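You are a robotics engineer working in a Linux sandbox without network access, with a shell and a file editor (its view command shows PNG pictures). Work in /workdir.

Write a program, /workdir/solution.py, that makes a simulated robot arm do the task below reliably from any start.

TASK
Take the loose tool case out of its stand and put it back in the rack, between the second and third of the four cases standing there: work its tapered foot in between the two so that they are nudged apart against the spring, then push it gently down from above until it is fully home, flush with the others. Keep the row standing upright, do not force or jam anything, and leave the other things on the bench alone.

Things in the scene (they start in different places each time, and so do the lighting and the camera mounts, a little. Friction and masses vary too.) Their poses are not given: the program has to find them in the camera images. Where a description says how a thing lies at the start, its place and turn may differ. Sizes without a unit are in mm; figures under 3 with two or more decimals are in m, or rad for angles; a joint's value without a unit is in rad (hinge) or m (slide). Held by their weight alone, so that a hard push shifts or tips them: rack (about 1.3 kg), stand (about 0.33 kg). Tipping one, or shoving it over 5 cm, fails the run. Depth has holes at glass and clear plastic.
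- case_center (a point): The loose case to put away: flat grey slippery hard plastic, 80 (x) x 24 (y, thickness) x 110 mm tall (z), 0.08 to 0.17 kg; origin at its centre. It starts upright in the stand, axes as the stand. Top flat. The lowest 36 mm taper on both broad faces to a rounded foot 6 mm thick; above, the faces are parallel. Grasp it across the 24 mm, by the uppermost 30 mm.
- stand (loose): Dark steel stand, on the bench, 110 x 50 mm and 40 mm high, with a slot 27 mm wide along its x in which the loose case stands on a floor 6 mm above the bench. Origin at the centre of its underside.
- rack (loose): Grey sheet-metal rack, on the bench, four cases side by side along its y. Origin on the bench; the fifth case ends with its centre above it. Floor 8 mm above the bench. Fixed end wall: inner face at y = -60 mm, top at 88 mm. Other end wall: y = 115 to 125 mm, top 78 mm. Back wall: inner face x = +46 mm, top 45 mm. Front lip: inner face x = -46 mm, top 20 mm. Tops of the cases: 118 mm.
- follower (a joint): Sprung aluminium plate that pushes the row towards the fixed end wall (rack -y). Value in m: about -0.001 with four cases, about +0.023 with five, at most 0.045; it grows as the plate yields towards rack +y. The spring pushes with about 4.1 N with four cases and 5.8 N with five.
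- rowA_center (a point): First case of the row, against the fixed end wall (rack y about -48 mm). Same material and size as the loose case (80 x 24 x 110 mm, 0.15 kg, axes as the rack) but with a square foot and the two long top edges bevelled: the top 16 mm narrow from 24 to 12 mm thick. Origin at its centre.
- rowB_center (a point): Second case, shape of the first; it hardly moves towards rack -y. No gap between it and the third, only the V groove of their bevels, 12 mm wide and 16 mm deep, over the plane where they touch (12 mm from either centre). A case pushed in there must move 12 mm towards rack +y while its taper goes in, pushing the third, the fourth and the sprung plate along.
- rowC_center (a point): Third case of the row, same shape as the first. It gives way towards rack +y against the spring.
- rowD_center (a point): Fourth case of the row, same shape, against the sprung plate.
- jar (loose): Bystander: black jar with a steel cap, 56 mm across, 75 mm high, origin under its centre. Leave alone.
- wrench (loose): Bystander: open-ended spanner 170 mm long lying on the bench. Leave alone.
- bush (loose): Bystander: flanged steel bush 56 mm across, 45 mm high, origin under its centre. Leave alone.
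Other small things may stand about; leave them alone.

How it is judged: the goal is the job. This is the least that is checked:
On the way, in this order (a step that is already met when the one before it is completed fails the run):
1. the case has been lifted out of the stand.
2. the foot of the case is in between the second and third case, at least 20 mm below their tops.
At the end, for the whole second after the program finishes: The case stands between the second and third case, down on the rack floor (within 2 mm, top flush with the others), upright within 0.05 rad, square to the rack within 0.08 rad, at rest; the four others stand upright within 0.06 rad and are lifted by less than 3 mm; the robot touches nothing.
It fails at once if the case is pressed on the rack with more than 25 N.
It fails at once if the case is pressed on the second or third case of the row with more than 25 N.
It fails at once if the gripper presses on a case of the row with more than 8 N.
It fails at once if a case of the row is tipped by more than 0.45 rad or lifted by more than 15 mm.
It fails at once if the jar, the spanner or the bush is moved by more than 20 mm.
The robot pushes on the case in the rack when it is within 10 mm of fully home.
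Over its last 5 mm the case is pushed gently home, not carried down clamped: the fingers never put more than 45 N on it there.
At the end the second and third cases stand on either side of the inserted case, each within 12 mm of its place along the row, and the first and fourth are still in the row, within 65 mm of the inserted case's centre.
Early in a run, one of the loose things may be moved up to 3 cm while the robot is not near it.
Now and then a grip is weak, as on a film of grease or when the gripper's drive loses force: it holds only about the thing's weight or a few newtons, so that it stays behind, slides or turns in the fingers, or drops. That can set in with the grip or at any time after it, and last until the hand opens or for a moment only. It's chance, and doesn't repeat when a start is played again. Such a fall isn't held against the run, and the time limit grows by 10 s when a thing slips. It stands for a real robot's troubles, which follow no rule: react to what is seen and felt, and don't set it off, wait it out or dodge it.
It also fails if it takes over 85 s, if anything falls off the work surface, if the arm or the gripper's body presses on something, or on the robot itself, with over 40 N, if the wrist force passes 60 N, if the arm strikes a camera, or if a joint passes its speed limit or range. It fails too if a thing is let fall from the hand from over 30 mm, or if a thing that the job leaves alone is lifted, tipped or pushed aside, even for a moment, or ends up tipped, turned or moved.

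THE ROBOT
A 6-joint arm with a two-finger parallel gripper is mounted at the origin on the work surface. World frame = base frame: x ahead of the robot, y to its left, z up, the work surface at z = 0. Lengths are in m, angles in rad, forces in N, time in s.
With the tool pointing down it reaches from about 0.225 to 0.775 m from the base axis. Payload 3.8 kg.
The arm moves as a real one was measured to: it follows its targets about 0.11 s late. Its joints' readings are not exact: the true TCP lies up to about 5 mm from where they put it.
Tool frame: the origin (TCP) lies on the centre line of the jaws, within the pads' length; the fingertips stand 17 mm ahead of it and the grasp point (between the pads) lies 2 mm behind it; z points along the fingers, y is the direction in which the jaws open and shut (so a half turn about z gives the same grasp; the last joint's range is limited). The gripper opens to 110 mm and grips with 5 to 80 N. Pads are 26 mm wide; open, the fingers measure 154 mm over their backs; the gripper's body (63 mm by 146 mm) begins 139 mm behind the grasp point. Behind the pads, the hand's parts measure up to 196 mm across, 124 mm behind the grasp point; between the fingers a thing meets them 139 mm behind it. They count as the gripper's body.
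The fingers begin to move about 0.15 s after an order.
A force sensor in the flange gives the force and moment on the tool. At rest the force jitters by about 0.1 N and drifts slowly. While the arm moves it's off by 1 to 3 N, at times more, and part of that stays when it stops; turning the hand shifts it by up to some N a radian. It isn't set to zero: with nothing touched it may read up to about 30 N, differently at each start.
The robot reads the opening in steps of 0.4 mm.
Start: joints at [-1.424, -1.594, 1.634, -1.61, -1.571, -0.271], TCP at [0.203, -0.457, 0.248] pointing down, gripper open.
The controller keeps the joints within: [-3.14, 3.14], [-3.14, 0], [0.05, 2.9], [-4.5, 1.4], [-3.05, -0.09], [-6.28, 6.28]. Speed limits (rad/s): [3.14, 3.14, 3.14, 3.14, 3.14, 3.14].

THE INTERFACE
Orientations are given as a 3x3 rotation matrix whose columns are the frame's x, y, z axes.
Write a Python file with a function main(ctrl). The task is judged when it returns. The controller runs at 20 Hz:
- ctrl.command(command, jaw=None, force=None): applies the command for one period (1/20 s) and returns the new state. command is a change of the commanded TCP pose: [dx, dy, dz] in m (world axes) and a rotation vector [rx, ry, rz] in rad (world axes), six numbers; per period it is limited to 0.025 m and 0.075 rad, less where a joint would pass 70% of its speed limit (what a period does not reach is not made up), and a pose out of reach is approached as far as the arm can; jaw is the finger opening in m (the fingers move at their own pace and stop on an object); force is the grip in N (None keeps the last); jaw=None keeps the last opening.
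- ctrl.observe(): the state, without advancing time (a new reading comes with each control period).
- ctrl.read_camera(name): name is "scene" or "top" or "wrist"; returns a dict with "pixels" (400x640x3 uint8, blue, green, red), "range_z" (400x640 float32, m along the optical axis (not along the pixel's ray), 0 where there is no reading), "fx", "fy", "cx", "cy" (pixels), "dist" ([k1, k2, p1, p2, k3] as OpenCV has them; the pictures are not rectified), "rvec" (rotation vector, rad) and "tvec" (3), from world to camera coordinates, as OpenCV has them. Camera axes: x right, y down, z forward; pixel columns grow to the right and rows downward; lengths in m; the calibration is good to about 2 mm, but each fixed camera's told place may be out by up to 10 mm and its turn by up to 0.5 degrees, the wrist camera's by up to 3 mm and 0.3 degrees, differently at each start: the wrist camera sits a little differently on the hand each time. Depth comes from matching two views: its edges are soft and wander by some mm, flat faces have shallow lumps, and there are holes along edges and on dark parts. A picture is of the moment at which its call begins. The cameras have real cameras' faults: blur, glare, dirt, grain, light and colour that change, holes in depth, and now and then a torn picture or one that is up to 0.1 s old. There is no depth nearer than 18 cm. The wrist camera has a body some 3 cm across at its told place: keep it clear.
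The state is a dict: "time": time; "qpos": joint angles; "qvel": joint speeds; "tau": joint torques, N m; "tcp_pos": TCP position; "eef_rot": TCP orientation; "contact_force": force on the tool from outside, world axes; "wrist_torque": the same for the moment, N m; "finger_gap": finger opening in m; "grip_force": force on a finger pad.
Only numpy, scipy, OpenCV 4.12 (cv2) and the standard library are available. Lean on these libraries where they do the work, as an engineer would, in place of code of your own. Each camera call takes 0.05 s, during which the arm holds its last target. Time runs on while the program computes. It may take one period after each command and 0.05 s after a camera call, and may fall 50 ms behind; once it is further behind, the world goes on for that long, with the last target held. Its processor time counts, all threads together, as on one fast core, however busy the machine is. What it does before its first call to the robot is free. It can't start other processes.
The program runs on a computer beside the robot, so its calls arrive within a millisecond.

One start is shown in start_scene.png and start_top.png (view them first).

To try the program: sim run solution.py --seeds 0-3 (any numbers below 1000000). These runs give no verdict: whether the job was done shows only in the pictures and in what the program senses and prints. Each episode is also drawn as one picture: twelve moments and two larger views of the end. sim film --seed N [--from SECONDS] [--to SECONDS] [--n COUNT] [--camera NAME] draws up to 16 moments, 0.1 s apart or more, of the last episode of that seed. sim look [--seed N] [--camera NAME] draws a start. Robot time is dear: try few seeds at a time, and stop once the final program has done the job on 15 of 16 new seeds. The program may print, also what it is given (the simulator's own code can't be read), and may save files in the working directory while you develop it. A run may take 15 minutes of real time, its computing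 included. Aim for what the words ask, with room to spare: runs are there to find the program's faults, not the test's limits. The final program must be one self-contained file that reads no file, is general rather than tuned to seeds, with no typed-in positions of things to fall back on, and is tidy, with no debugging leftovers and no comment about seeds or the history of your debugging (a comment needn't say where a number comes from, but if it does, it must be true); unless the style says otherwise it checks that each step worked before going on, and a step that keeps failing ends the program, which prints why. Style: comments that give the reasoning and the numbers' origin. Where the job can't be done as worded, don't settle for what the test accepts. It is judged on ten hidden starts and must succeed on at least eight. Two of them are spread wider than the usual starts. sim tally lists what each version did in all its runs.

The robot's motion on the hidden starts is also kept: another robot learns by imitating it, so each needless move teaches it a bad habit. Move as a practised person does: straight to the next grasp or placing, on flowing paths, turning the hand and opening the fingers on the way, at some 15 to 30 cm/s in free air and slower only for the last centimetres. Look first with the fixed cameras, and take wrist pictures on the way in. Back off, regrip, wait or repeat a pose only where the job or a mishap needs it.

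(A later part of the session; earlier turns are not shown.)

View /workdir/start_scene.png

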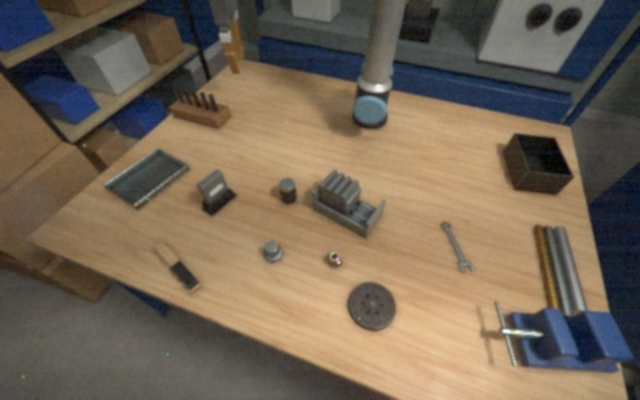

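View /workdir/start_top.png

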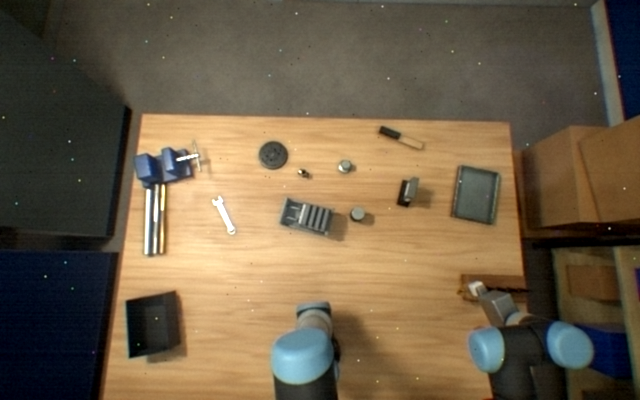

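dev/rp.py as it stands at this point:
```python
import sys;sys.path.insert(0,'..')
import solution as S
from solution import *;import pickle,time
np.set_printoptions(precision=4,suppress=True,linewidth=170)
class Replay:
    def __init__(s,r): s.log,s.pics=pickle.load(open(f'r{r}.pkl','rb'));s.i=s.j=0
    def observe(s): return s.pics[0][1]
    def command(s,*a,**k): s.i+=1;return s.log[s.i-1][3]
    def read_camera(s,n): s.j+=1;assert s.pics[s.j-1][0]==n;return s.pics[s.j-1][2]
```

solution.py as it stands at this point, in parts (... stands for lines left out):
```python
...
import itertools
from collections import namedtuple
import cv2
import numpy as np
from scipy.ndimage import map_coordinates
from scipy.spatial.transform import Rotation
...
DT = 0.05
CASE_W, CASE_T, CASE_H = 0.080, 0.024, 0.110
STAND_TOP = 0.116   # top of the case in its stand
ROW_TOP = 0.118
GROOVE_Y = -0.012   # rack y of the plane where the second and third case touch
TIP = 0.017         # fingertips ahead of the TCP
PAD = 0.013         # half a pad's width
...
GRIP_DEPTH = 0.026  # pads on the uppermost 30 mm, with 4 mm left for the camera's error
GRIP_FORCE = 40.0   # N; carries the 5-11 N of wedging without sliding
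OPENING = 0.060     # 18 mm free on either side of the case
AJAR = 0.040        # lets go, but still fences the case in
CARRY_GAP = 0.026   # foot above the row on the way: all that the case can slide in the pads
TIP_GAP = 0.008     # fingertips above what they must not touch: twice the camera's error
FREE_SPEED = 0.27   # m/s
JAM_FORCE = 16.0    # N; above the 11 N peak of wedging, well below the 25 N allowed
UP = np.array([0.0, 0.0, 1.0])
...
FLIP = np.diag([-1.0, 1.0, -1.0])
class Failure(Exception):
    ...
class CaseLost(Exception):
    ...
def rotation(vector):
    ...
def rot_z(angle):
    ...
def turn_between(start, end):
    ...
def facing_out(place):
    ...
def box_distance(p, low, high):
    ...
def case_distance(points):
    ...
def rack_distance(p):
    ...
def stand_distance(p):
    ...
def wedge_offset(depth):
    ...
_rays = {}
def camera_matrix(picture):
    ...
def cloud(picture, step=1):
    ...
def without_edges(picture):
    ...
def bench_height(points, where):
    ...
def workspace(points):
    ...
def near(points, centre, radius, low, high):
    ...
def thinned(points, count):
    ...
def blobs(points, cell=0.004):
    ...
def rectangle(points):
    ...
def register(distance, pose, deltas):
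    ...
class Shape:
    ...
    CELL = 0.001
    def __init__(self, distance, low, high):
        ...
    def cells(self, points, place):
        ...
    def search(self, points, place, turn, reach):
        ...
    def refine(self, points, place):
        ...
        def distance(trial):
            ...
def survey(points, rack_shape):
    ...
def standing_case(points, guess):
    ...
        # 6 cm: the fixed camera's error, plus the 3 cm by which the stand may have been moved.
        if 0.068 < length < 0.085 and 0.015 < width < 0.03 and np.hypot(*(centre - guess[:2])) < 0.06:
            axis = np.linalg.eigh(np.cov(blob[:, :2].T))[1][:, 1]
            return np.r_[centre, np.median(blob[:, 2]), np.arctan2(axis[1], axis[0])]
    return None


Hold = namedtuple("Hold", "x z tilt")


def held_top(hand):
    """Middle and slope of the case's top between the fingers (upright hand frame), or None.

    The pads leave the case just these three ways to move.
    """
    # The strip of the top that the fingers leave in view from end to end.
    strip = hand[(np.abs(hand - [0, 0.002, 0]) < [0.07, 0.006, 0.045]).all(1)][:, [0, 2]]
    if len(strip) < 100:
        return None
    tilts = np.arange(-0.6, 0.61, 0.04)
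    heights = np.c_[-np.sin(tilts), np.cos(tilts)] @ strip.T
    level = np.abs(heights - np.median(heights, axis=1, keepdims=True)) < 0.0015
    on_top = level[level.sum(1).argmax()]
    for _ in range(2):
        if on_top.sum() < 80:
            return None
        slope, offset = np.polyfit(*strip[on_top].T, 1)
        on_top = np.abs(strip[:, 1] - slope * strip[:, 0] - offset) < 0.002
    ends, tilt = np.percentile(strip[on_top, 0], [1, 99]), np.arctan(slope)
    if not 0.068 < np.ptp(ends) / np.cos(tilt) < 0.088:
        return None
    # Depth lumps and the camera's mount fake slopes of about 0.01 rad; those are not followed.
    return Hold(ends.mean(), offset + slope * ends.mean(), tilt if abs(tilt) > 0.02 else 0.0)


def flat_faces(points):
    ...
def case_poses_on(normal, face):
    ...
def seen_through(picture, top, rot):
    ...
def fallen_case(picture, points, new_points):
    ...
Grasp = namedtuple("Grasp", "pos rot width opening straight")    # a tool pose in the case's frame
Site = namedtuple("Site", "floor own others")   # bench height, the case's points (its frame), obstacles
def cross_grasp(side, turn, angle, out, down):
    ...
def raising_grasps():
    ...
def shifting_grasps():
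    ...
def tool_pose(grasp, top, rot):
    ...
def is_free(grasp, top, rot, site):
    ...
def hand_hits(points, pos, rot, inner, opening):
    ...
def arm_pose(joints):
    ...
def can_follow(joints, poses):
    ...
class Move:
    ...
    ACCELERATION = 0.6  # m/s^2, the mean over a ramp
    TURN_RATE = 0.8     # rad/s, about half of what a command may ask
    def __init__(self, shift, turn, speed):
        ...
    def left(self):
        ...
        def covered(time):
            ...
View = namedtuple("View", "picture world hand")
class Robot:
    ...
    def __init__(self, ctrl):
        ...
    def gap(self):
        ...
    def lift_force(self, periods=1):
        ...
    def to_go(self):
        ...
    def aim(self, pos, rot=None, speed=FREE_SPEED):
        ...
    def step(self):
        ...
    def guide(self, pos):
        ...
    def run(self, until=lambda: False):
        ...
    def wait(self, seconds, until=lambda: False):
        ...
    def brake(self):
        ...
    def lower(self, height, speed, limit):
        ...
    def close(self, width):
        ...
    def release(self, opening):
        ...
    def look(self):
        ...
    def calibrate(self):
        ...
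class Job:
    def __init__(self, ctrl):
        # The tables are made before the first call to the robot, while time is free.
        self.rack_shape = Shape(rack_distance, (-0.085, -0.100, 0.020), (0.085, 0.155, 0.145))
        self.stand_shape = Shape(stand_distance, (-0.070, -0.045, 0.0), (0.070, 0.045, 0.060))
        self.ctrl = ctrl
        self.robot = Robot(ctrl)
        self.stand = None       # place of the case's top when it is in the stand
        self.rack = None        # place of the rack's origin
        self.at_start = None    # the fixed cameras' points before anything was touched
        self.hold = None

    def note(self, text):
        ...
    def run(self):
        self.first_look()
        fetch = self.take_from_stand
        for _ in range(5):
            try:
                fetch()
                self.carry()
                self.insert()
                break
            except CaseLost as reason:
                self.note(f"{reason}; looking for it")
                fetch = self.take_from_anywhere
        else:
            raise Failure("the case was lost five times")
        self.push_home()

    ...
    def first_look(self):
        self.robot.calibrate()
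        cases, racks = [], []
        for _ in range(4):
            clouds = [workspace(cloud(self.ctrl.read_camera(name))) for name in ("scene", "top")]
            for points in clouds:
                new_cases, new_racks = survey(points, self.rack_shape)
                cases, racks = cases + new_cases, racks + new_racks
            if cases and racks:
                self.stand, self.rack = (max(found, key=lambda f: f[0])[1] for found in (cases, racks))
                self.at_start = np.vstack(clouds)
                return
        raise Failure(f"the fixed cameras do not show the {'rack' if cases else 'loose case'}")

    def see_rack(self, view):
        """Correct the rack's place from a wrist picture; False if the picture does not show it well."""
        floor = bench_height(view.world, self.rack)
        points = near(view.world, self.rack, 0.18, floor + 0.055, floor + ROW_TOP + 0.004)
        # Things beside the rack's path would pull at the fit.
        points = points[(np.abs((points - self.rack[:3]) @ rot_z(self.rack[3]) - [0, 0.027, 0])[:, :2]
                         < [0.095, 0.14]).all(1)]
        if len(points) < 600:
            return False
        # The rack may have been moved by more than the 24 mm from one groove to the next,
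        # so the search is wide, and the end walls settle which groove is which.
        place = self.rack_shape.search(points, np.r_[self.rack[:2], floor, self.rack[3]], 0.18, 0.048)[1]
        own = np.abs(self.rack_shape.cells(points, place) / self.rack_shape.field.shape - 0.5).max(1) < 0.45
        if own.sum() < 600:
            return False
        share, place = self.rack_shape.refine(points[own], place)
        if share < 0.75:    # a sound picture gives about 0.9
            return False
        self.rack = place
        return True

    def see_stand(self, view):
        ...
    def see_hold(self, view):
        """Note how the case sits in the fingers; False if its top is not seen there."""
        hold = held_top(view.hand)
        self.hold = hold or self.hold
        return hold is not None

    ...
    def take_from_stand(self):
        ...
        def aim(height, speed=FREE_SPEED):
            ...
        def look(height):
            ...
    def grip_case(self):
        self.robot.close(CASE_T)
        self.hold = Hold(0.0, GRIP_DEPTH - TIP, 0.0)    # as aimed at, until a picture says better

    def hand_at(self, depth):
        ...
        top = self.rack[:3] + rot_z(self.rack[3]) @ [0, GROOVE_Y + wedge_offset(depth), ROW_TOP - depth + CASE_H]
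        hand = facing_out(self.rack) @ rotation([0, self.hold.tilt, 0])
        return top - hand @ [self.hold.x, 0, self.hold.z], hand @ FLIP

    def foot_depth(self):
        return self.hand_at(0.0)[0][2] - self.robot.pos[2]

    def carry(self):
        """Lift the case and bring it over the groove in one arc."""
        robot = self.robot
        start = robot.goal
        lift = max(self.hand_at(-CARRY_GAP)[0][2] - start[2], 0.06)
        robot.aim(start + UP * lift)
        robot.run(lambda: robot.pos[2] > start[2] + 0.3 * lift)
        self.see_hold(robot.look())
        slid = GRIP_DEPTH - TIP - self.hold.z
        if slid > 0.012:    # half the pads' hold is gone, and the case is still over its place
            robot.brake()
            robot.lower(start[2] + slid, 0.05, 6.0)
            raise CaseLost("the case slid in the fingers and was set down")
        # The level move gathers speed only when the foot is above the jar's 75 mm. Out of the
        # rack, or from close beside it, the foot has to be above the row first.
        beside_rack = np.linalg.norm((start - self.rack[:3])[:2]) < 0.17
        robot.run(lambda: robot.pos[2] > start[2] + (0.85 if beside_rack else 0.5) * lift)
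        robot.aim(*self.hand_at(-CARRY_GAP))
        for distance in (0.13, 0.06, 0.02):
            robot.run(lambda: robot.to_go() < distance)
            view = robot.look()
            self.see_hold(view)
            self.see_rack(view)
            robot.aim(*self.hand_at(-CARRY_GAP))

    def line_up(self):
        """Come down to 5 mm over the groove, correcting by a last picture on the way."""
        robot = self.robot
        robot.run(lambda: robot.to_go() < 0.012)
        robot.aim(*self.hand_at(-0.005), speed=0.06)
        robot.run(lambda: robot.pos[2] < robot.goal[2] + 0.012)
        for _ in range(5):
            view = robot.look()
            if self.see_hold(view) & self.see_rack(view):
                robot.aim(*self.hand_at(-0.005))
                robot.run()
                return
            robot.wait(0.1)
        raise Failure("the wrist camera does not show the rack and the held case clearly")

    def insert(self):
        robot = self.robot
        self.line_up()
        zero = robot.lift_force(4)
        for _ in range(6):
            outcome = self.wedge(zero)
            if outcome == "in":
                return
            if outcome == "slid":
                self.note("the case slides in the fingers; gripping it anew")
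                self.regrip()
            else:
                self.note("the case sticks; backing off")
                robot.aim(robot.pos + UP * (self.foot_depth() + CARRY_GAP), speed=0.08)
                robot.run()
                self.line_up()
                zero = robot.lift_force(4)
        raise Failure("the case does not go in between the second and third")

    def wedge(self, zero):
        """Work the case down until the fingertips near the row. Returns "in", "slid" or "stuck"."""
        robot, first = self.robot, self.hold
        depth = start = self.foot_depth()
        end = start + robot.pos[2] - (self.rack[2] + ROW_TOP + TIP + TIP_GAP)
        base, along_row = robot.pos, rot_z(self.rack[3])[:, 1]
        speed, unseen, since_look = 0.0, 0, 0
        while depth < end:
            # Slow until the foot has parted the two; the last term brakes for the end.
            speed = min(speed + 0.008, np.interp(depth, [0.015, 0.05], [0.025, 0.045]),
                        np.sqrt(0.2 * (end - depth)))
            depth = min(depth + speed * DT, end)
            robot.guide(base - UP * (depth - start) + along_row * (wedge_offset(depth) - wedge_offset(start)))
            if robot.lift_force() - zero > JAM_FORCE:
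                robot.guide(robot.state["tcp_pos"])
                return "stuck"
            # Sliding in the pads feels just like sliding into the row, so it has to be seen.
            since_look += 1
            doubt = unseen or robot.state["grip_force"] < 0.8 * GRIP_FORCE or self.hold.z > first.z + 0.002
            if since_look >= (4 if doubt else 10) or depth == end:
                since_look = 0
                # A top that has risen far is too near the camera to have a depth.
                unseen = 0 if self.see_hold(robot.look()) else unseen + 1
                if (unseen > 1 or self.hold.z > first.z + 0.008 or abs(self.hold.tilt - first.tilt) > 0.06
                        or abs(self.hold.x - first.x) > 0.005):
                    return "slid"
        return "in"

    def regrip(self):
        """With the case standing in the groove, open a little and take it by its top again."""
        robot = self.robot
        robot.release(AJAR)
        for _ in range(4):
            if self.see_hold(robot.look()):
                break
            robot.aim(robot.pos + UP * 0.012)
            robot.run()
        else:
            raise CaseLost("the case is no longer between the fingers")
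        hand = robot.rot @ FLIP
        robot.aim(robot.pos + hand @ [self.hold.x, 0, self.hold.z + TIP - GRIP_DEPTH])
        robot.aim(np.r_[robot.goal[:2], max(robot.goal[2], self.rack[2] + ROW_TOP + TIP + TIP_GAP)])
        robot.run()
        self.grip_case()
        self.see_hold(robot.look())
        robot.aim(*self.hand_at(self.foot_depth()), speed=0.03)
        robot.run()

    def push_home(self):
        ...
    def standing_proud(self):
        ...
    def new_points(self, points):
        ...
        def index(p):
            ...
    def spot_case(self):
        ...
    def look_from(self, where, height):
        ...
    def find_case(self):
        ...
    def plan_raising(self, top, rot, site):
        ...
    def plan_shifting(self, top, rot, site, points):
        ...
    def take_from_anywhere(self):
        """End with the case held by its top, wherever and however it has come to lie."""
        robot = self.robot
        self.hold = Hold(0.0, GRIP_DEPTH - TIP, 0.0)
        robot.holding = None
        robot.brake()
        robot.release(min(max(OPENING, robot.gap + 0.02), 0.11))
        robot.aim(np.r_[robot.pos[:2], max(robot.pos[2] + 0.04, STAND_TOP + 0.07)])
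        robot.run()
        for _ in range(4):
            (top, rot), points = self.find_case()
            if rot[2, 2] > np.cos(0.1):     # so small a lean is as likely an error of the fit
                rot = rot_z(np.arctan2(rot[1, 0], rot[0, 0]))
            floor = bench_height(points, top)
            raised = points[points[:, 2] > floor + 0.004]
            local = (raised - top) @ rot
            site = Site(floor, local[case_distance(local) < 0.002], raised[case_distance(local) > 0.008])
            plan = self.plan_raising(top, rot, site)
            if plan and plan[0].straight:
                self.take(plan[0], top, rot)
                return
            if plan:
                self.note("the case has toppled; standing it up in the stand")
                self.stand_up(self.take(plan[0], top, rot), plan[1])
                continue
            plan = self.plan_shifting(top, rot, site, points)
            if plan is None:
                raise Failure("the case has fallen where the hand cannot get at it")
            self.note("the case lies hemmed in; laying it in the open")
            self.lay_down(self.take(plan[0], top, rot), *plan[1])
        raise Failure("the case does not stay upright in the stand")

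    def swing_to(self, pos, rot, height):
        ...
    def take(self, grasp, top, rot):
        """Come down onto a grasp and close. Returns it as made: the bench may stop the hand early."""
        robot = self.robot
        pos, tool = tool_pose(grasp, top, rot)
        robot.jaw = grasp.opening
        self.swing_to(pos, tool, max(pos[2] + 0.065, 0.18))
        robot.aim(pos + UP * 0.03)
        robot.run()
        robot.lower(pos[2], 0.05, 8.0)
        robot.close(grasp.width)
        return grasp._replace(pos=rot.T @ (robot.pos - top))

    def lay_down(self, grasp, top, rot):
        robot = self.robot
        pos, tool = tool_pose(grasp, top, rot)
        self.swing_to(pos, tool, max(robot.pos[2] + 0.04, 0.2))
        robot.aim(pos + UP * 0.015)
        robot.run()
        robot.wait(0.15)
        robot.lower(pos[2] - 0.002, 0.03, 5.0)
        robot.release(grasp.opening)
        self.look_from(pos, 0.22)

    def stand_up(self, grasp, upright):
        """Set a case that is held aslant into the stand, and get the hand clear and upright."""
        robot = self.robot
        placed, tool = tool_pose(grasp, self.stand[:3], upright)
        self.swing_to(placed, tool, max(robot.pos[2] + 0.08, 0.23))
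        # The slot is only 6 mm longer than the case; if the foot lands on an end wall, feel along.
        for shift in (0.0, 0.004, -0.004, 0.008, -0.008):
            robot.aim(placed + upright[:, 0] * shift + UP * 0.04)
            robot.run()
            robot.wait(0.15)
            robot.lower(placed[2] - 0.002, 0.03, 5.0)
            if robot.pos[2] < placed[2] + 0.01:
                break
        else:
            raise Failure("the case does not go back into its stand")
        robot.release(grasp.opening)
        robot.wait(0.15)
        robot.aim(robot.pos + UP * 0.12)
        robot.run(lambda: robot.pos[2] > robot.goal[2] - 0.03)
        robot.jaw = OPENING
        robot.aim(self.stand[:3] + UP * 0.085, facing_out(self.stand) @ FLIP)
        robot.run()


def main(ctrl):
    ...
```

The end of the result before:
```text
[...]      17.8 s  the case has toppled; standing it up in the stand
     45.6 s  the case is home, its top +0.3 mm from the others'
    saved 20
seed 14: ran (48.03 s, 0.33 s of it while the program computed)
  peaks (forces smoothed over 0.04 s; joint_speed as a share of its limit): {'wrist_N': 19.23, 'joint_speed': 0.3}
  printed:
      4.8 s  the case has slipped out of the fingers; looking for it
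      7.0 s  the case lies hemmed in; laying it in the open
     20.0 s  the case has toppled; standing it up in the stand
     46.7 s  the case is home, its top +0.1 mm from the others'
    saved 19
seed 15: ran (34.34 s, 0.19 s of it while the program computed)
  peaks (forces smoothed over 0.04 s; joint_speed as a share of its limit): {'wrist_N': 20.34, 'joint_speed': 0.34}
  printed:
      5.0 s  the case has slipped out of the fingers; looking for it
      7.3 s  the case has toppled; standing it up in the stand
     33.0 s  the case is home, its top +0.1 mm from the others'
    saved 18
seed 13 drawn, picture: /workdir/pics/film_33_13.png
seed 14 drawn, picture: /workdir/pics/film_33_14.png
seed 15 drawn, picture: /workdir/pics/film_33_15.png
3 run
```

```bash
cd /workdir/dev; cat > fz.py <<'E'
import pickle,numpy as np,sys
np.set_printoptions(precision=4,suppress=True,linewidth=170)
for r in sys.argv[2:]:
  log,pics=pickle.load(open(f'r{r}.pkl','rb'));F=np.array([l[3]['contact_force'] for l in log]);z=np.median(F,0);print('run',r)
  for i,(c,j,f,s) in enumerate(log):
    if np.linalg.norm(F[i]-z)>float(sys.argv[1]): print(round(s['time'],2),s['tcp_pos'],(F[i]-z).round(1),(c[:3]*1e3).round(1),round(s['finger_gap'],3),s['eef_rot'][2,2].round(2))
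E
python3 fz.py 11.5 18 19 20
cat > weak.py <<'E'

# ---- development only: a feeble grip until the hand is next opened
_cmd=_Rec.command
def _faulty(s,cmd,jaw=None,force=None):
    st=s.c.observe(); d=s.__dict__
    if 'p0' not in d and st['grip_force']>20: d['p0']=st['tcp_pos'].copy()
    if 'p0' in d and 'on' not in d and TRIGGER(st['tcp_pos']-d['p0'],st): d['on']=True
    if d.get('on') and jaw: d['on']=False
    if d.get('on'): force=5.0
    return _cmd(s,cmd,jaw,force)
_Rec.command=_faulty
E
cd ..
(cat solution.py dev/rec.py dev/weak.py; echo "TRIGGER=lambda d,st: np.hypot(d[0],d[1])>0.1 and d[2]<0.125") > dev/x.py; sim run dev/x.py --seeds 16-17
(cat solution.py dev/rec.py dev/fault.py; echo "TRIGGER=lambda d,st: d[2]>0.002; HOLD=6") > dev/x.py; sim run dev/x.py --seeds 18
(cat solution.py dev/rec.py dev/fault.py; echo "TRIGGER=lambda d,st: np.hypot(d[0],d[1])>0.1 and d[2]<0.13; HOLD=8") > dev/x.py; sim run dev/x.py --seeds 19-20
```

```text
run 18
16.52 [ 0.4787 -0.2573  0.0787] [ 2.4 -4.1 17.5] [ 0.   0.  -1.4] 0.076 -0.45
16.57 [ 0.4786 -0.2571  0.0784] [ 3.3 -5.7 24.5] [-0.1  0.1  4.5] 0.076 -0.45
run 19
15.32 [0.5156 0.0772 0.0173] [-2.9  1.1 16. ] [-0.1 -0.   2.6] 0.078 -1.0
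28.9 [ 0.469  -0.1102  0.1022] [ 0.1 -0.9 16.3] [ 0.   0.  -1.5] 0.077 -0.7
28.95 [ 0.4694 -0.1102  0.1014] [ 1.2 -1.9 21.1] [0.1 0.1 4.4] 0.077 -0.7
29.95 [ 0.465  -0.11    0.1021] [-1.3 -1.6 18.4] [ 0.   0.  -1.5] 0.077 -0.7
30.0 [ 0.4653 -0.1099  0.1014] [ 0.3 -2.2 22. ] [0.1 0.1 4.3] 0.077 -0.7
31.7 [ 0.4729 -0.1106  0.0809] [-2.9 -0.7 13.3] [ 0.   0.  -1.5] 0.077 -0.7
31.75 [ 0.4731 -0.1105  0.0803] [-5.6 -3.  24.8] [-0.   0.   4.1] 0.077 -0.7
run 20
14.22 [0.4763 0.118  0.0227] [-7.7  1.5 25.4] [ 0.   0.  -1.5] 0.077 -1.0
14.28 [0.4769 0.118  0.0222] [-9.6  1.7 34.8] [ 0.2 -0.   4.3] 0.077 -1.0
26.83 [ 0.5269 -0.0925  0.1003] [ 0.8 -0.8 12.1] [ 0.   0.  -1.5] 0.076 -0.7
26.88 [ 0.5272 -0.0924  0.0995] [ 2.  -1.4 17.3] [0.2 0.1 4.4] 0.076 -0.7
28.08 [ 0.5229 -0.0926  0.1004] [ 1.3 -1.4 14.9] [ 0.   0.  -1.5] 0.076 -0.7
28.13 [ 0.5232 -0.0924  0.0997] [ 1.7 -2.  21.4] [0.2 0.1 4.4] 0.076 -0.7
30.03 [ 0.5308 -0.0925  0.0792] [-3.4 -3.5 15.8] [ 0.   0.  -1.5] 0.076 -0.7
30.08 [ 0.5309 -0.0924  0.0786] [-5.7 -4.8 26. ] [ 0.  -0.1  4.3] 0.076 -0.7
seed 16: ran (16.1 s)
  peaks (forces smoothed over 0.04 s; joint_speed as a share of its limit): {'wrist_N': 11.26, 'joint_speed': 0.2}
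  printed:
      8.0 s  the case slides in the fingers; gripping it anew
     14.8 s  the case is home, its top +0.4 mm from the others'
    saved 21
seed 17: ran (16.2 s)
  peaks (forces smoothed over 0.04 s; joint_speed as a share of its limit): {'wrist_N': 10.42, 'joint_speed': 0.2}
  printed:
      7.8 s  the case slides in the fingers; gripping it anew
     14.8 s  the case is home, its top +0.3 mm from the others'
    saved 22
seed 16 drawn, picture: /workdir/pics/film_35_16.png
seed 17 drawn, picture: /workdir/pics/film_35_17.png
2 run
seed 18: ran (18.84 s, 0.09 s of it while the program computed)
  peaks (forces smoothed over 0.04 s; joint_speed as a share of its limit): {'wrist_N': 12.1, 'joint_speed': 0.22}
  printed:
      3.6 s  the case has slipped out of the fingers; looking for it
     17.5 s  the case is home, its top -0.1 mm from the others'
    saved 23
seed 18 drawn, picture: /workdir/pics/film_36_18.png
1 run
seed 19: ran (13.1 s)
  peaks (forces smoothed over 0.04 s; joint_speed as a share of its limit): {'wrist_N': 13.6, 'joint_speed': 0.21}
  printed:
     11.8 s  the case is home, its top +0.2 mm from the others'
    saved 24
seed 20: ran (19.23 s, 0.08 s of it while the program computed)
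  peaks (forces smoothed over 0.04 s; joint_speed as a share of its limit): {'wrist_N': 9.69, 'joint_speed': 0.2}
  printed:
      4.0 s  the case has slipped out of the fingers; looking for it
     11.0 s  the case slides in the fingers; gripping it anew
     17.9 s  the case is home, its top +0.3 mm from the others'
    saved 25
seed 19 drawn, picture: /workdir/pics/film_38_19.png
seed 20 drawn, picture: /workdir/pics/film_38_20.png
2 run
```

```bash
cd /workdir/dev; cat > lg.py <<'E'
import pickle,numpy as np,sys
np.set_printoptions(precision=4,suppress=True,linewidth=170)
log,pics=pickle.load(open(f'r{sys.argv[1]}.pkl','rb'));z=log[0][3]['contact_force']
for c,j,f,s in log[::int(sys.argv[4])]:
  if float(sys.argv[2])<s['time']<float(sys.argv[3]): print(round(s['time'],2),s['tcp_pos'],(s['contact_force']-z).round(1),j,round(s['finger_gap'],4),round(s['grip_force'],1))
E
python3 lg.py 25 3.2 7.2 2; echo; python3 lg.py 21 6.8 11 2; cd ..; sim film --seed 20 --from 3.3 --to 14 --n 16 --camera wrist
```

```text
3.25 [ 0.5571 -0.0972  0.1065] [-2.1 -1.7 -0.1] 0.0 0.0598 0.0
3.35 [ 0.5572 -0.0972  0.1058] [-2.2 -1.9  0.6] 0.0 0.0341 0.0
3.45 [ 0.5573 -0.0973  0.1058] [-2.4 -2.   1.1] 0.0 0.022 40.0
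3.55 [ 0.5572 -0.0972  0.1058] [-2.5 -1.8 -0.6] 0.0 0.022 40.0
3.65 [ 0.5571 -0.0972  0.1075] [-2.1 -2.  -1.2] 0.0 0.0235 6.5
3.75 [ 0.557  -0.0972  0.1147] [-1.8 -2.1 -1.4] 0.0 0.0231 6.0
3.85 [ 0.5571 -0.0972  0.13  ] [-3.3 -2.3 -0.4] 0.0 0.018 0.0
4.0 [ 0.5574 -0.0973  0.1544] [-1.8 -1.7 -0.6] 0.0 0.0007 0.0
4.1 [ 0.5575 -0.0973  0.1664] [-2.1 -1.9  0.5] 0.0 0.0004 0.0
4.2 [ 0.5575 -0.0973  0.173 ] [-2.2 -2.4  0.6] 0.0 0.0004 0.0
4.3 [ 0.5574 -0.0973  0.1755] [-2.1 -1.9  0.2] 0.06 0.0004 0.0
4.4 [ 0.5573 -0.0973  0.1759] [-2.1 -2.   0.2] 0.06 0.0095 0.0
4.5 [ 0.5572 -0.0972  0.1761] [-2.1 -1.9 -0.3] 0.06 0.0455 0.0
4.6 [ 0.5571 -0.0972  0.1787] [-1.7 -1.7 -1.6] 0.06 0.0584 0.0
4.7 [ 0.5571 -0.0972  0.1878] [-1.7 -1.9 -0.6] 0.06 0.0598 0.0
4.8 [ 0.5573 -0.0973  0.2013] [-1.5 -1.2  1.1] 0.06 0.0598 0.0
4.9 [ 0.5575 -0.0974  0.2116] [-2.6 -1.8  0.8] 0.06 0.0598 0.0
5.18 [ 0.5573 -0.0973  0.216 ] [-2.5 -2.  -0.1] 0.06 0.0598 0.0
5.28 [ 0.5573 -0.0973  0.2152] [-2.7 -2.2  0.8] 0.06 0.0598 0.0
5.38 [ 0.5572 -0.097   0.2095] [-2.4 -2.4  1.1] 0.06 0.0598 0.0
5.48 [ 0.5567 -0.0964  0.1977] [-3.  -2.7  0.5] 0.06 0.0598 0.0
5.58 [ 0.556  -0.0958  0.1863] [-2.8 -1.4 -0.7] 0.06 0.0598 0.0
5.68 [ 0.5557 -0.0955  0.181 ] [-2.8 -1.9  0.2] 0.06 0.0598 0.0
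5.78 [ 0.556  -0.0956  0.1775] [-2.9 -2.   2.1] 0.06 0.0598 0.0
5.88 [ 0.5561 -0.0956  0.1683] [-2.4 -1.6  1.2] 0.06 0.0598 0.0
5.98 [ 0.556  -0.0956  0.1542] [-3.  -2.2  0.7] 0.06 0.0598 0.0
6.08 [ 0.5557 -0.0954  0.1422] [-2.6 -1.6 -0.9] 0.06 0.0598 0.0
6.18 [ 0.5557 -0.0955  0.137 ] [-2.1 -2.1  0.1] 0.06 0.0598 0.0
6.28 [ 0.5558 -0.0955  0.1353] [-2.7 -1.4  1.3] 0.06 0.0598 0.0
6.38 [ 0.5559 -0.0955  0.132 ] [-2.9 -1.7  0.5] 0.06 0.0598 0.0
6.48 [ 0.5559 -0.0955  0.1273] [-2.5 -2.5  0.1] 0.06 0.0598 0.0
6.58 [ 0.5559 -0.0955  0.1223] [-2.3 -3.2 -0.6] 0.06 0.0598 0.0
6.68 [ 0.5559 -0.0955  0.1173] [-2.6 -1.5  0. ] 0.06 0.0598 0.0
6.78 [ 0.5559 -0.0955  0.1123] [-2.4 -1.6  0. ] 0.06 0.0598 0.0
6.88 [ 0.5558 -0.0955  0.108 ] [-2.4 -2.  -0.1] 0.06 0.0598 0.0
6.98 [ 0.5558 -0.0955  0.1061] [-2.7 -2.   0.2] 0.0 0.0598 0.0
7.08 [ 0.5558 -0.0955  0.1059] [-2.7 -2.1  0.2] 0.0 0.051 0.0
7.18 [ 0.5558 -0.0955  0.1058] [-2.6 -1.9  0.3] 0.0 0.0217 40.0

6.85 [0.6569 0.1679 0.2163] [ 2.   1.2 -0.9] 0.0 0.0235 5.0
6.95 [0.657  0.1679 0.2145] [ 2.2  0.9 -0. ] 0.0 0.0235 5.0
7.1 [0.6569 0.168  0.2113] [ 2.1  1.2 -1.2] 0.0 0.0235 5.0
7.2 [0.657  0.1683 0.2095] [ 2.   0.9 -0.8] 0.0 0.0235 5.0
7.35 [0.6571 0.1691 0.2063] [2.1 0.2 0. ] 0.0 0.0235 5.0
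7.45 [0.6573 0.1698 0.205 ] [1.1 0.6 5.6] 0.0 0.0239 5.0
7.6 [0.6575 0.1708 0.202 ] [1.5 0.1 6. ] 0.0 0.0239 5.0
7.7 [0.6576 0.1714 0.2003] [ 2.3 -0.1  5.3] 0.0 0.0239 5.1
7.85 [0.6576 0.1723 0.197 ] [ 2.2 -0.2  5.5] 0.0 0.0242 5.1
7.95 [0.6577 0.1728 0.1951] [ 2.1 -0.3  5.7] 0.0 0.0246 5.1
8.1 [0.6577 0.1731 0.1913] [ 2.  -3.1  1.4] 0.04 0.0228 39.8
8.2 [0.6577 0.1731 0.1905] [ 1.6 -3.8  2.9] 0.04 0.0228 39.9
8.35 [0.6575 0.174  0.1901] [ 2.1  1.4 -0. ] 0.04 0.0389 0.0
8.45 [0.6575 0.174  0.1911] [ 1.7  1.5 -1.2] 0.04 0.04 0.0
8.55 [0.658  0.1739 0.1962] [ 1.8  1.4 -0.1] 0.04 0.04 0.0
8.65 [0.6585 0.1739 0.2012] [2.  1.1 0.6] 0.0 0.04 0.0
8.75 [0.6586 0.1739 0.2024] [ 2.2  1.3 -0.2] 0.0 0.04 0.0
8.85 [0.6586 0.1736 0.2025] [ 2.2 -3.   0.1] 0.0 0.0224 39.7
9.0 [0.6586 0.1734 0.2025] [ 2.  -1.2  0.4] 0.0 0.0224 39.7
9.1 [0.6586 0.1732 0.2025] [ 1.7 -0.3  1. ] 0.0 0.0224 39.7
9.2 [0.6587 0.1719 0.2026] [1.3 1.  1.4] 0.0 0.0224 39.7
9.3 [0.6589 0.1708 0.2027] [1.3 2.5 2.5] 0.0 0.022 39.9
9.4 [0.659  0.1707 0.2024] [0.5 2.2 6.8] 0.0 0.022 39.9
9.5 [0.6593 0.1712 0.201 ] [1.2 2.1 8.6] 0.0 0.022 39.9
9.6 [0.6596 0.172  0.199 ] [ 1.6  2.5 11.7] 0.0 0.022 39.9
9.7 [0.6595 0.1727 0.196 ] [1.5 2.6 5.5] 0.0 0.022 39.9
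9.85 [0.6595 0.1736 0.1922] [2.4 2.  6.4] 0.0 0.022 39.9
9.95 [0.6596 0.1741 0.1901] [2.5 2.5 7. ] 0.0 0.022 39.9
10.05 [0.6597 0.1748 0.1872] [2.3 1.8 6.1] 0.0 0.022 39.9
10.15 [0.6598 0.1756 0.1839] [2.4 2.3 6.4] 0.0 0.022 39.9
10.25 [0.6598 0.1764 0.1805] [1.9 1.4 5.8] 0.0 0.022 39.9
10.4 [0.6599 0.1776 0.1755] [1.9 1.8 5.7] 0.0 0.022 39.9
10.5 [0.66   0.1783 0.1728] [1.8 1.3 6.9] 0.0 0.022 39.9
10.6 [0.6601 0.1792 0.1689] [2.  0.8 6.7] 0.0 0.022 39.9
10.7 [0.6602 0.1802 0.1646] [2.4 2.  7.8] 0.0 0.022 39.9
10.8 [0.6603 0.1809 0.1601] [1.9 2.2 5.1] 0.0 0.022 39.9
10.95 [0.6602 0.1808 0.154 ] [1.6 2.1 6.5] 0.0 0.022 39.9
picture: /workdir/pics/part_1_20.png
```

View /workdir/pics/part_1_20.png

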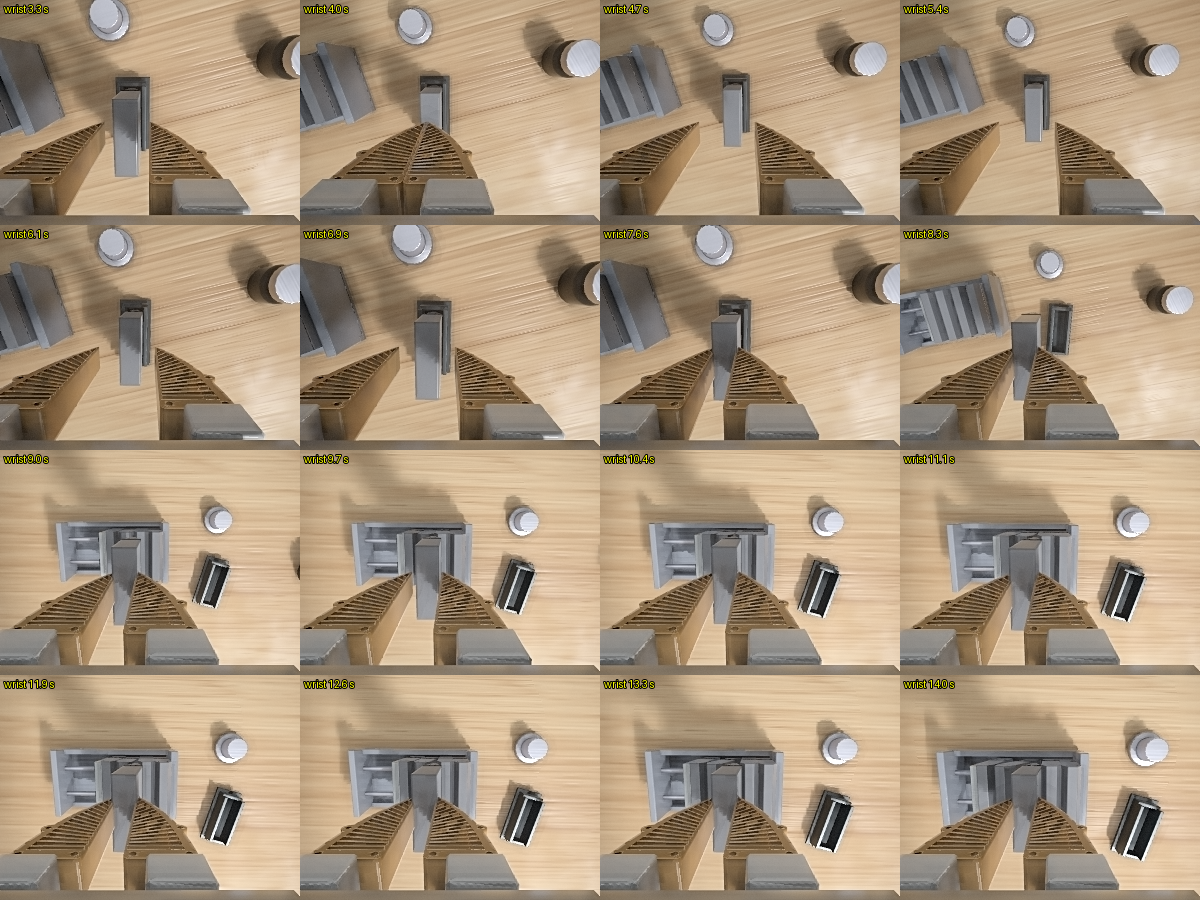

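```bash
cd /workdir/dev; python3 lg.py 25 9.0 12.2 2; cat > t8.py <<'E'
from rp import *
o=Job.see_hold
def sh(self,v):
    r=o(self,v);print(round(self.robot.state['time'],2),r,np.array(self.hold));return r
Job.see_hold=sh
main(Replay(sys.argv[1]))
E
python3 t8.py 25
```

```text
9.08 [0.6286 0.0637 0.2392] [-2.2 -2.  -0.7] 0.0 0.0217 40.0
9.23 [0.6292 0.0644 0.2326] [-2.6 -2.7 -0.6] 0.032 0.0217 40.0
9.33 [0.6291 0.0642 0.2274] [-2.8 -3.  -0.5] 0.032 0.0217 40.0
9.43 [0.6286 0.064  0.2236] [-2.8 -3.   0.2] 0.032 0.0305 0.0
9.53 [0.6285 0.0639 0.2224] [-2.3 -3.1  0.5] 0.032 0.0319 0.0
9.63 [0.6285 0.0639 0.2211] [-2.7 -2.9  0.6] 0.0 0.0319 0.0
9.78 [0.6285 0.0638 0.2185] [-3.4 -1.   1.7] 0.0 0.0228 7.1
9.88 [0.6288 0.0639 0.2171] [-3.3 -2.5  8.4] 0.0 0.0202 40.0
9.98 [0.6289 0.0641 0.2148] [-2.6 -3.   5.2] 0.0 0.0202 40.0
10.13 [0.6284 0.0648 0.2106] [-2.8 -3.   0.5] 0.0 0.0235 5.3
10.23 [0.6285 0.0654 0.2089] [-2.5 -3.3  0.7] 0.0 0.0235 5.2
10.38 [0.6284 0.0664 0.2056] [-2.8 -3.7  1.3] 0.0 0.0235 5.2
10.48 [0.6285 0.067  0.2039] [-3.  -3.5  1.1] 0.0 0.0235 5.2
10.63 [0.6284 0.0679 0.2006] [-2.9 -3.5  0.9] 0.0 0.0239 5.2
10.73 [0.6284 0.0684 0.1988] [-2.5 -4.2  1.4] 0.0 0.0239 5.2
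10.88 [0.6284 0.0692 0.1952] [-2.8 -4.3  1.2] 0.0 0.0242 5.2
10.98 [0.6284 0.0697 0.1931] [-2.8 -4.3  1. ] 0.0 0.0246 5.2
11.13 [0.6286 0.0704 0.1897] [-2.8 -5.4  2.9] 0.04 0.022 39.9
11.23 [0.6285 0.0706 0.1889] [-2.9 -5.7  4.3] 0.04 0.022 39.9
11.38 [0.6283 0.0711 0.1884] [-2.4 -2.9  0.5] 0.04 0.0389 0.0
11.48 [0.6284 0.0711 0.1892] [-2.4 -3.3 -0.5] 0.04 0.04 0.0
11.58 [0.6295 0.0712 0.1938] [-2.4 -3.1  0.5] 0.04 0.04 0.0
11.68 [0.6306 0.0711 0.1981] [-2.5 -2.9  0.3] 0.0 0.04 0.0
11.78 [0.6308 0.0712 0.1992] [-2.8 -2.7 -0.1] 0.0 0.04 0.0
11.88 [0.6308 0.071  0.1993] [-2.4 -5.3 -0.1] 0.0 0.0217 40.0
12.03 [0.6308 0.0709 0.1993] [-2.7 -4.5 -0.3] 0.0 0.0217 40.0
12.13 [0.6308 0.0706 0.1993] [-2.1 -4.   0. ] 0.0 0.0217 39.9
3.85 True [ 0.003 -0.015  0.   ]
  4.0 s  the case has slipped out of the fingers; looking for it
7.63 True [0.003  0.0091 0.    ]
8.18 True [0.0025 0.009  0.    ]
8.48 True [0.0029 0.009  0.    ]
8.73 True [0.0023 0.009  0.    ]
9.08 True [0.0031 0.009  0.    ]
9.63 True [ 0.0017 -0.0052  0.    ]
10.03 True [ 0.0032 -0.0005  0.    ]
10.28 True [0.0026 0.005  0.    ]
10.53 True [0.0025 0.01   0.    ]
10.78 True [0.0027 0.015  0.    ]
11.03 True [0.003  0.0198 0.    ]
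 11.0 s  the case slides in the fingers; gripping it anew
11.28 True [0.0024 0.02   0.    ]
11.93 True [0.0014 0.0097 0.    ]
12.78 True [0.0009 0.0099 0.    ]
13.33 True [0.0011 0.0099 0.    ]
13.88 True [0.0007 0.0098 0.    ]
14.18 True [0.001  0.0098 0.    ]
 17.9 s  the case is home, its top +0.3 mm from the others'
```

```bash
cd /workdir; python3 - <<'E'
s=open('solution.py').read()
def rep(a,b):
    global s
    assert s.count(a)==1,a
    s=s.replace(a,b)
rep('''def held_top(hand):''','''PLANNED_HOLD = Hold(0.0, GRIP_DEPTH - TIP, 0.0)


def held_top(hand, before):''')
rep('''Hold = namedtuple("Hold", "x z tilt")


PLANNED''','''Hold = namedtuple("Hold", "x z tilt")
PLANNED''')
rep('''    if not 0.068 < np.ptp(ends) / np.cos(tilt) < 0.088:
        return None
''','''    length = np.ptp(ends) / np.cos(tilt)
    if not 0.025 < length < 0.088:
        return None
    if length < 0.068:  # holes in the depth hide an end: only the height can be told
        return before._replace(z=offset + slope * before.x)
''')
rep("held_top(view.hand)","held_top(view.hand, self.hold)")
rep("self.hold = Hold(0.0, GRIP_DEPTH - TIP, 0.0)    # as aimed at, until a picture says better","self.hold = PLANNED_HOLD    # until a picture says better")
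rep("        self.hold = Hold(0.0, GRIP_DEPTH - TIP, 0.0)\n        robot.holding = None","        self.hold, self.rack_seen = PLANNED_HOLD, False     # a falling case may knock the rack\n        robot.holding = None")
rep("        self.hold = None\n","        self.rack_seen = False  # by the wrist camera\n        self.hold = PLANNED_HOLD\n")
rep("        self.rack = place\n","        self.rack, self.rack_seen = place, True\n")
rep("slid = GRIP_DEPTH - TIP - self.hold.z","slid = PLANNED_HOLD.z - self.hold.z")
rep("self.hold.z + TIP - GRIP_DEPTH])","self.hold.z - PLANNED_HOLD.z])")
rep('''        for _ in range(5):
            view = robot.look()
            if self.see_hold(view) & self.see_rack(view):
                robot.aim(*self.hand_at(-0.005))
                robot.run()
                return
            robot.wait(0.1)
        raise Failure("the wrist camera does not show the rack and the held case clearly")
''','''        for _ in range(4):
            view = robot.look()
            if self.see_hold(view) & self.see_rack(view):
                break
            robot.wait(0.1)
        if not self.rack_seen:  # the fixed cameras alone cannot tell one groove from the next
            raise Failure("the wrist camera does not show the rack clearly")
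        robot.aim(*self.hand_at(-0.005))
        robot.run()
''')
a=s.index("        robot, first = self.robot, self.hold");b=s.index("            if robot.lift_force() - zero > JAM")
s=s[:a]+'''        robot, first = self.robot, self.hold
        end = self.rack[2] + ROW_TOP + TIP + TIP_GAP
        along_row = rot_z(self.rack[3])[:, 1]
        offset, lowest = wedge_offset(self.foot_depth()), first.z
        speed, unseen, since_look, last = 0.0, 0, 0, False
        while not last:
            depth, left = self.foot_depth(), max(robot.pos[2] - end, 0.0)
            # Slow until the foot has parted the two; the last term brakes for the end.
            speed = min(speed + 0.008, np.interp(depth, [0.015, 0.05], [0.025, 0.045]), np.sqrt(0.2 * left))
            down, last = min(speed * DT, left), speed * DT >= left
            aside = np.clip(wedge_offset(depth + down) - offset, 0.0, 0.001)
            offset += aside
            robot.guide(robot.pos - UP * down + along_row * aside)
'''+s[b:]
rep("self.hold.z > first.z + 0.002\n","self.hold.z > lowest + 0.002\n")
rep("or depth == end:","or last:")
rep('''                if (unseen > 1 or self.hold.z > first.z + 0.008 or''','''                lowest = min(lowest, self.hold.z)
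                if (unseen > 1 or self.hold.z > lowest + 0.008 or''')
rep('''        robot.aim(np.r_[robot.pos[:2], max(robot.pos[2] + 0.04, STAND_TOP + 0.07)])
''','''        # High enough to see a case that stands in the stand or, by the rack, on top of the row.
        clear = 0.055 + (ROW_TOP + CASE_H if self.beside_rack() else STAND_TOP)
        if robot.pos[2] < clear:
            robot.aim(np.r_[robot.pos[:2], clear])
''')
rep('''        robot.run()
        for _ in range(4):
            (top''','''            robot.run()
        for _ in range(4):
            (top''')
rep('''        beside_rack = np.linalg.norm((start - self.rack[:3])[:2]) < 0.17
        robot.run(lambda: robot.pos[2] > start[2] + (0.85 if beside_rack else 0.5) * lift)''','''        robot.run(lambda: robot.pos[2] > start[2] + (0.85 if self.beside_rack() else 0.5) * lift)''')
rep('''    def carry(self):''','''    def beside_rack(self):
        return np.linalg.norm(self.robot.pos[:2] - self.rack[:2]) < 0.15

    def carry(self):''')
rep("        robot.aim(pos + UP * 0.03)\n        robot.run()\n        robot.lower(pos[2], 0.05, 8.0)","        robot.aim(pos + UP * 0.008, speed=0.15)\n        robot.run()\n        robot.lower(pos[2], 0.02, 8.0)")
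rep("robot.aim(pos + UP * 0.015)","robot.aim(pos + UP * 0.012, speed=0.15)")
rep("robot.lower(pos[2] - 0.002, 0.03, 5.0)","robot.lower(pos[2] - 0.002, 0.012, 5.0)")
rep("shift + UP * 0.04)","shift + UP * 0.032, speed=0.15)")
rep("robot.lower(placed[2] - 0.002, 0.03, 5.0)","robot.lower(placed[2] - 0.002, 0.015, 5.0)")
rep("self.swing_to(pos, tool, max(pos[2] + 0.065, 0.18))","self.swing_to(pos, tool, pos[2] + 0.065 if grasp.straight else max(pos[2] + 0.065, 0.18))")
open('solution.py','w').write(s)
E
(cat solution.py dev/rec.py dev/fault.py; echo "
_last=[0]
def TRIGGER(d,st):
    y=d[1]; slow=0<y-_last[0]<0.009; _last[0]=y
    return y>0.15 and slow and d[2]>0.12 and abs(st['qvel'][0])>0.15 and (_seen.append(1) or len(_seen)>0)
_seen=[]
HOLD=6") > dev/x.py; sim run dev/x.py --seeds 21-24
```

```text
seed 21: ran (34.85 s, 0.15 s of it while the program computed)
  peaks (forces smoothed over 0.04 s; joint_speed as a share of its limit): {'wrist_N': 10.75, 'joint_speed': 0.33}
  printed:
      5.9 s  the case has slipped out of the fingers; looking for it
      7.8 s  the case has toppled; standing it up in the stand
     33.5 s  the case is home, its top +0.2 mm from the others'
    saved 29
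seed 22: ran (36.47 s, 0.17 s of it while the program computed)
  peaks (forces smoothed over 0.04 s; joint_speed as a share of its limit): {'wrist_N': 12.57, 'joint_speed': 0.31}
  printed:
      6.2 s  the case has slipped out of the fingers; looking for it
      8.4 s  the case has toppled; standing it up in the stand
     35.1 s  the case is home, its top -0.1 mm from the others'
    saved 28
seed 23: ran (17.45 s)
  peaks (forces smoothed over 0.04 s; joint_speed as a share of its limit): {'wrist_N': 2.99, 'joint_speed': 0.32}
  printed:
      5.7 s  the case has slipped out of the fingers; looking for it
     16.1 s  stopped: the fallen case is not to be found
    saved 27
seed 24: ran (16.3 s)
  peaks (forces smoothed over 0.04 s; joint_speed as a share of its limit): {'wrist_N': 3.08, 'joint_speed': 0.22}
  printed:
      5.2 s  the case has slipped out of the fingers; looking for it
     15.0 s  stopped: the fallen case is not to be found
    saved 26
seed 21 drawn, picture: /workdir/pics/film_42_21.png
seed 22 drawn, picture: /workdir/pics/film_42_22.png
seed 23 drawn, picture: /workdir/pics/film_42_23.png
seed 24 drawn, picture: /workdir/pics/film_42_24.png
4 run
```

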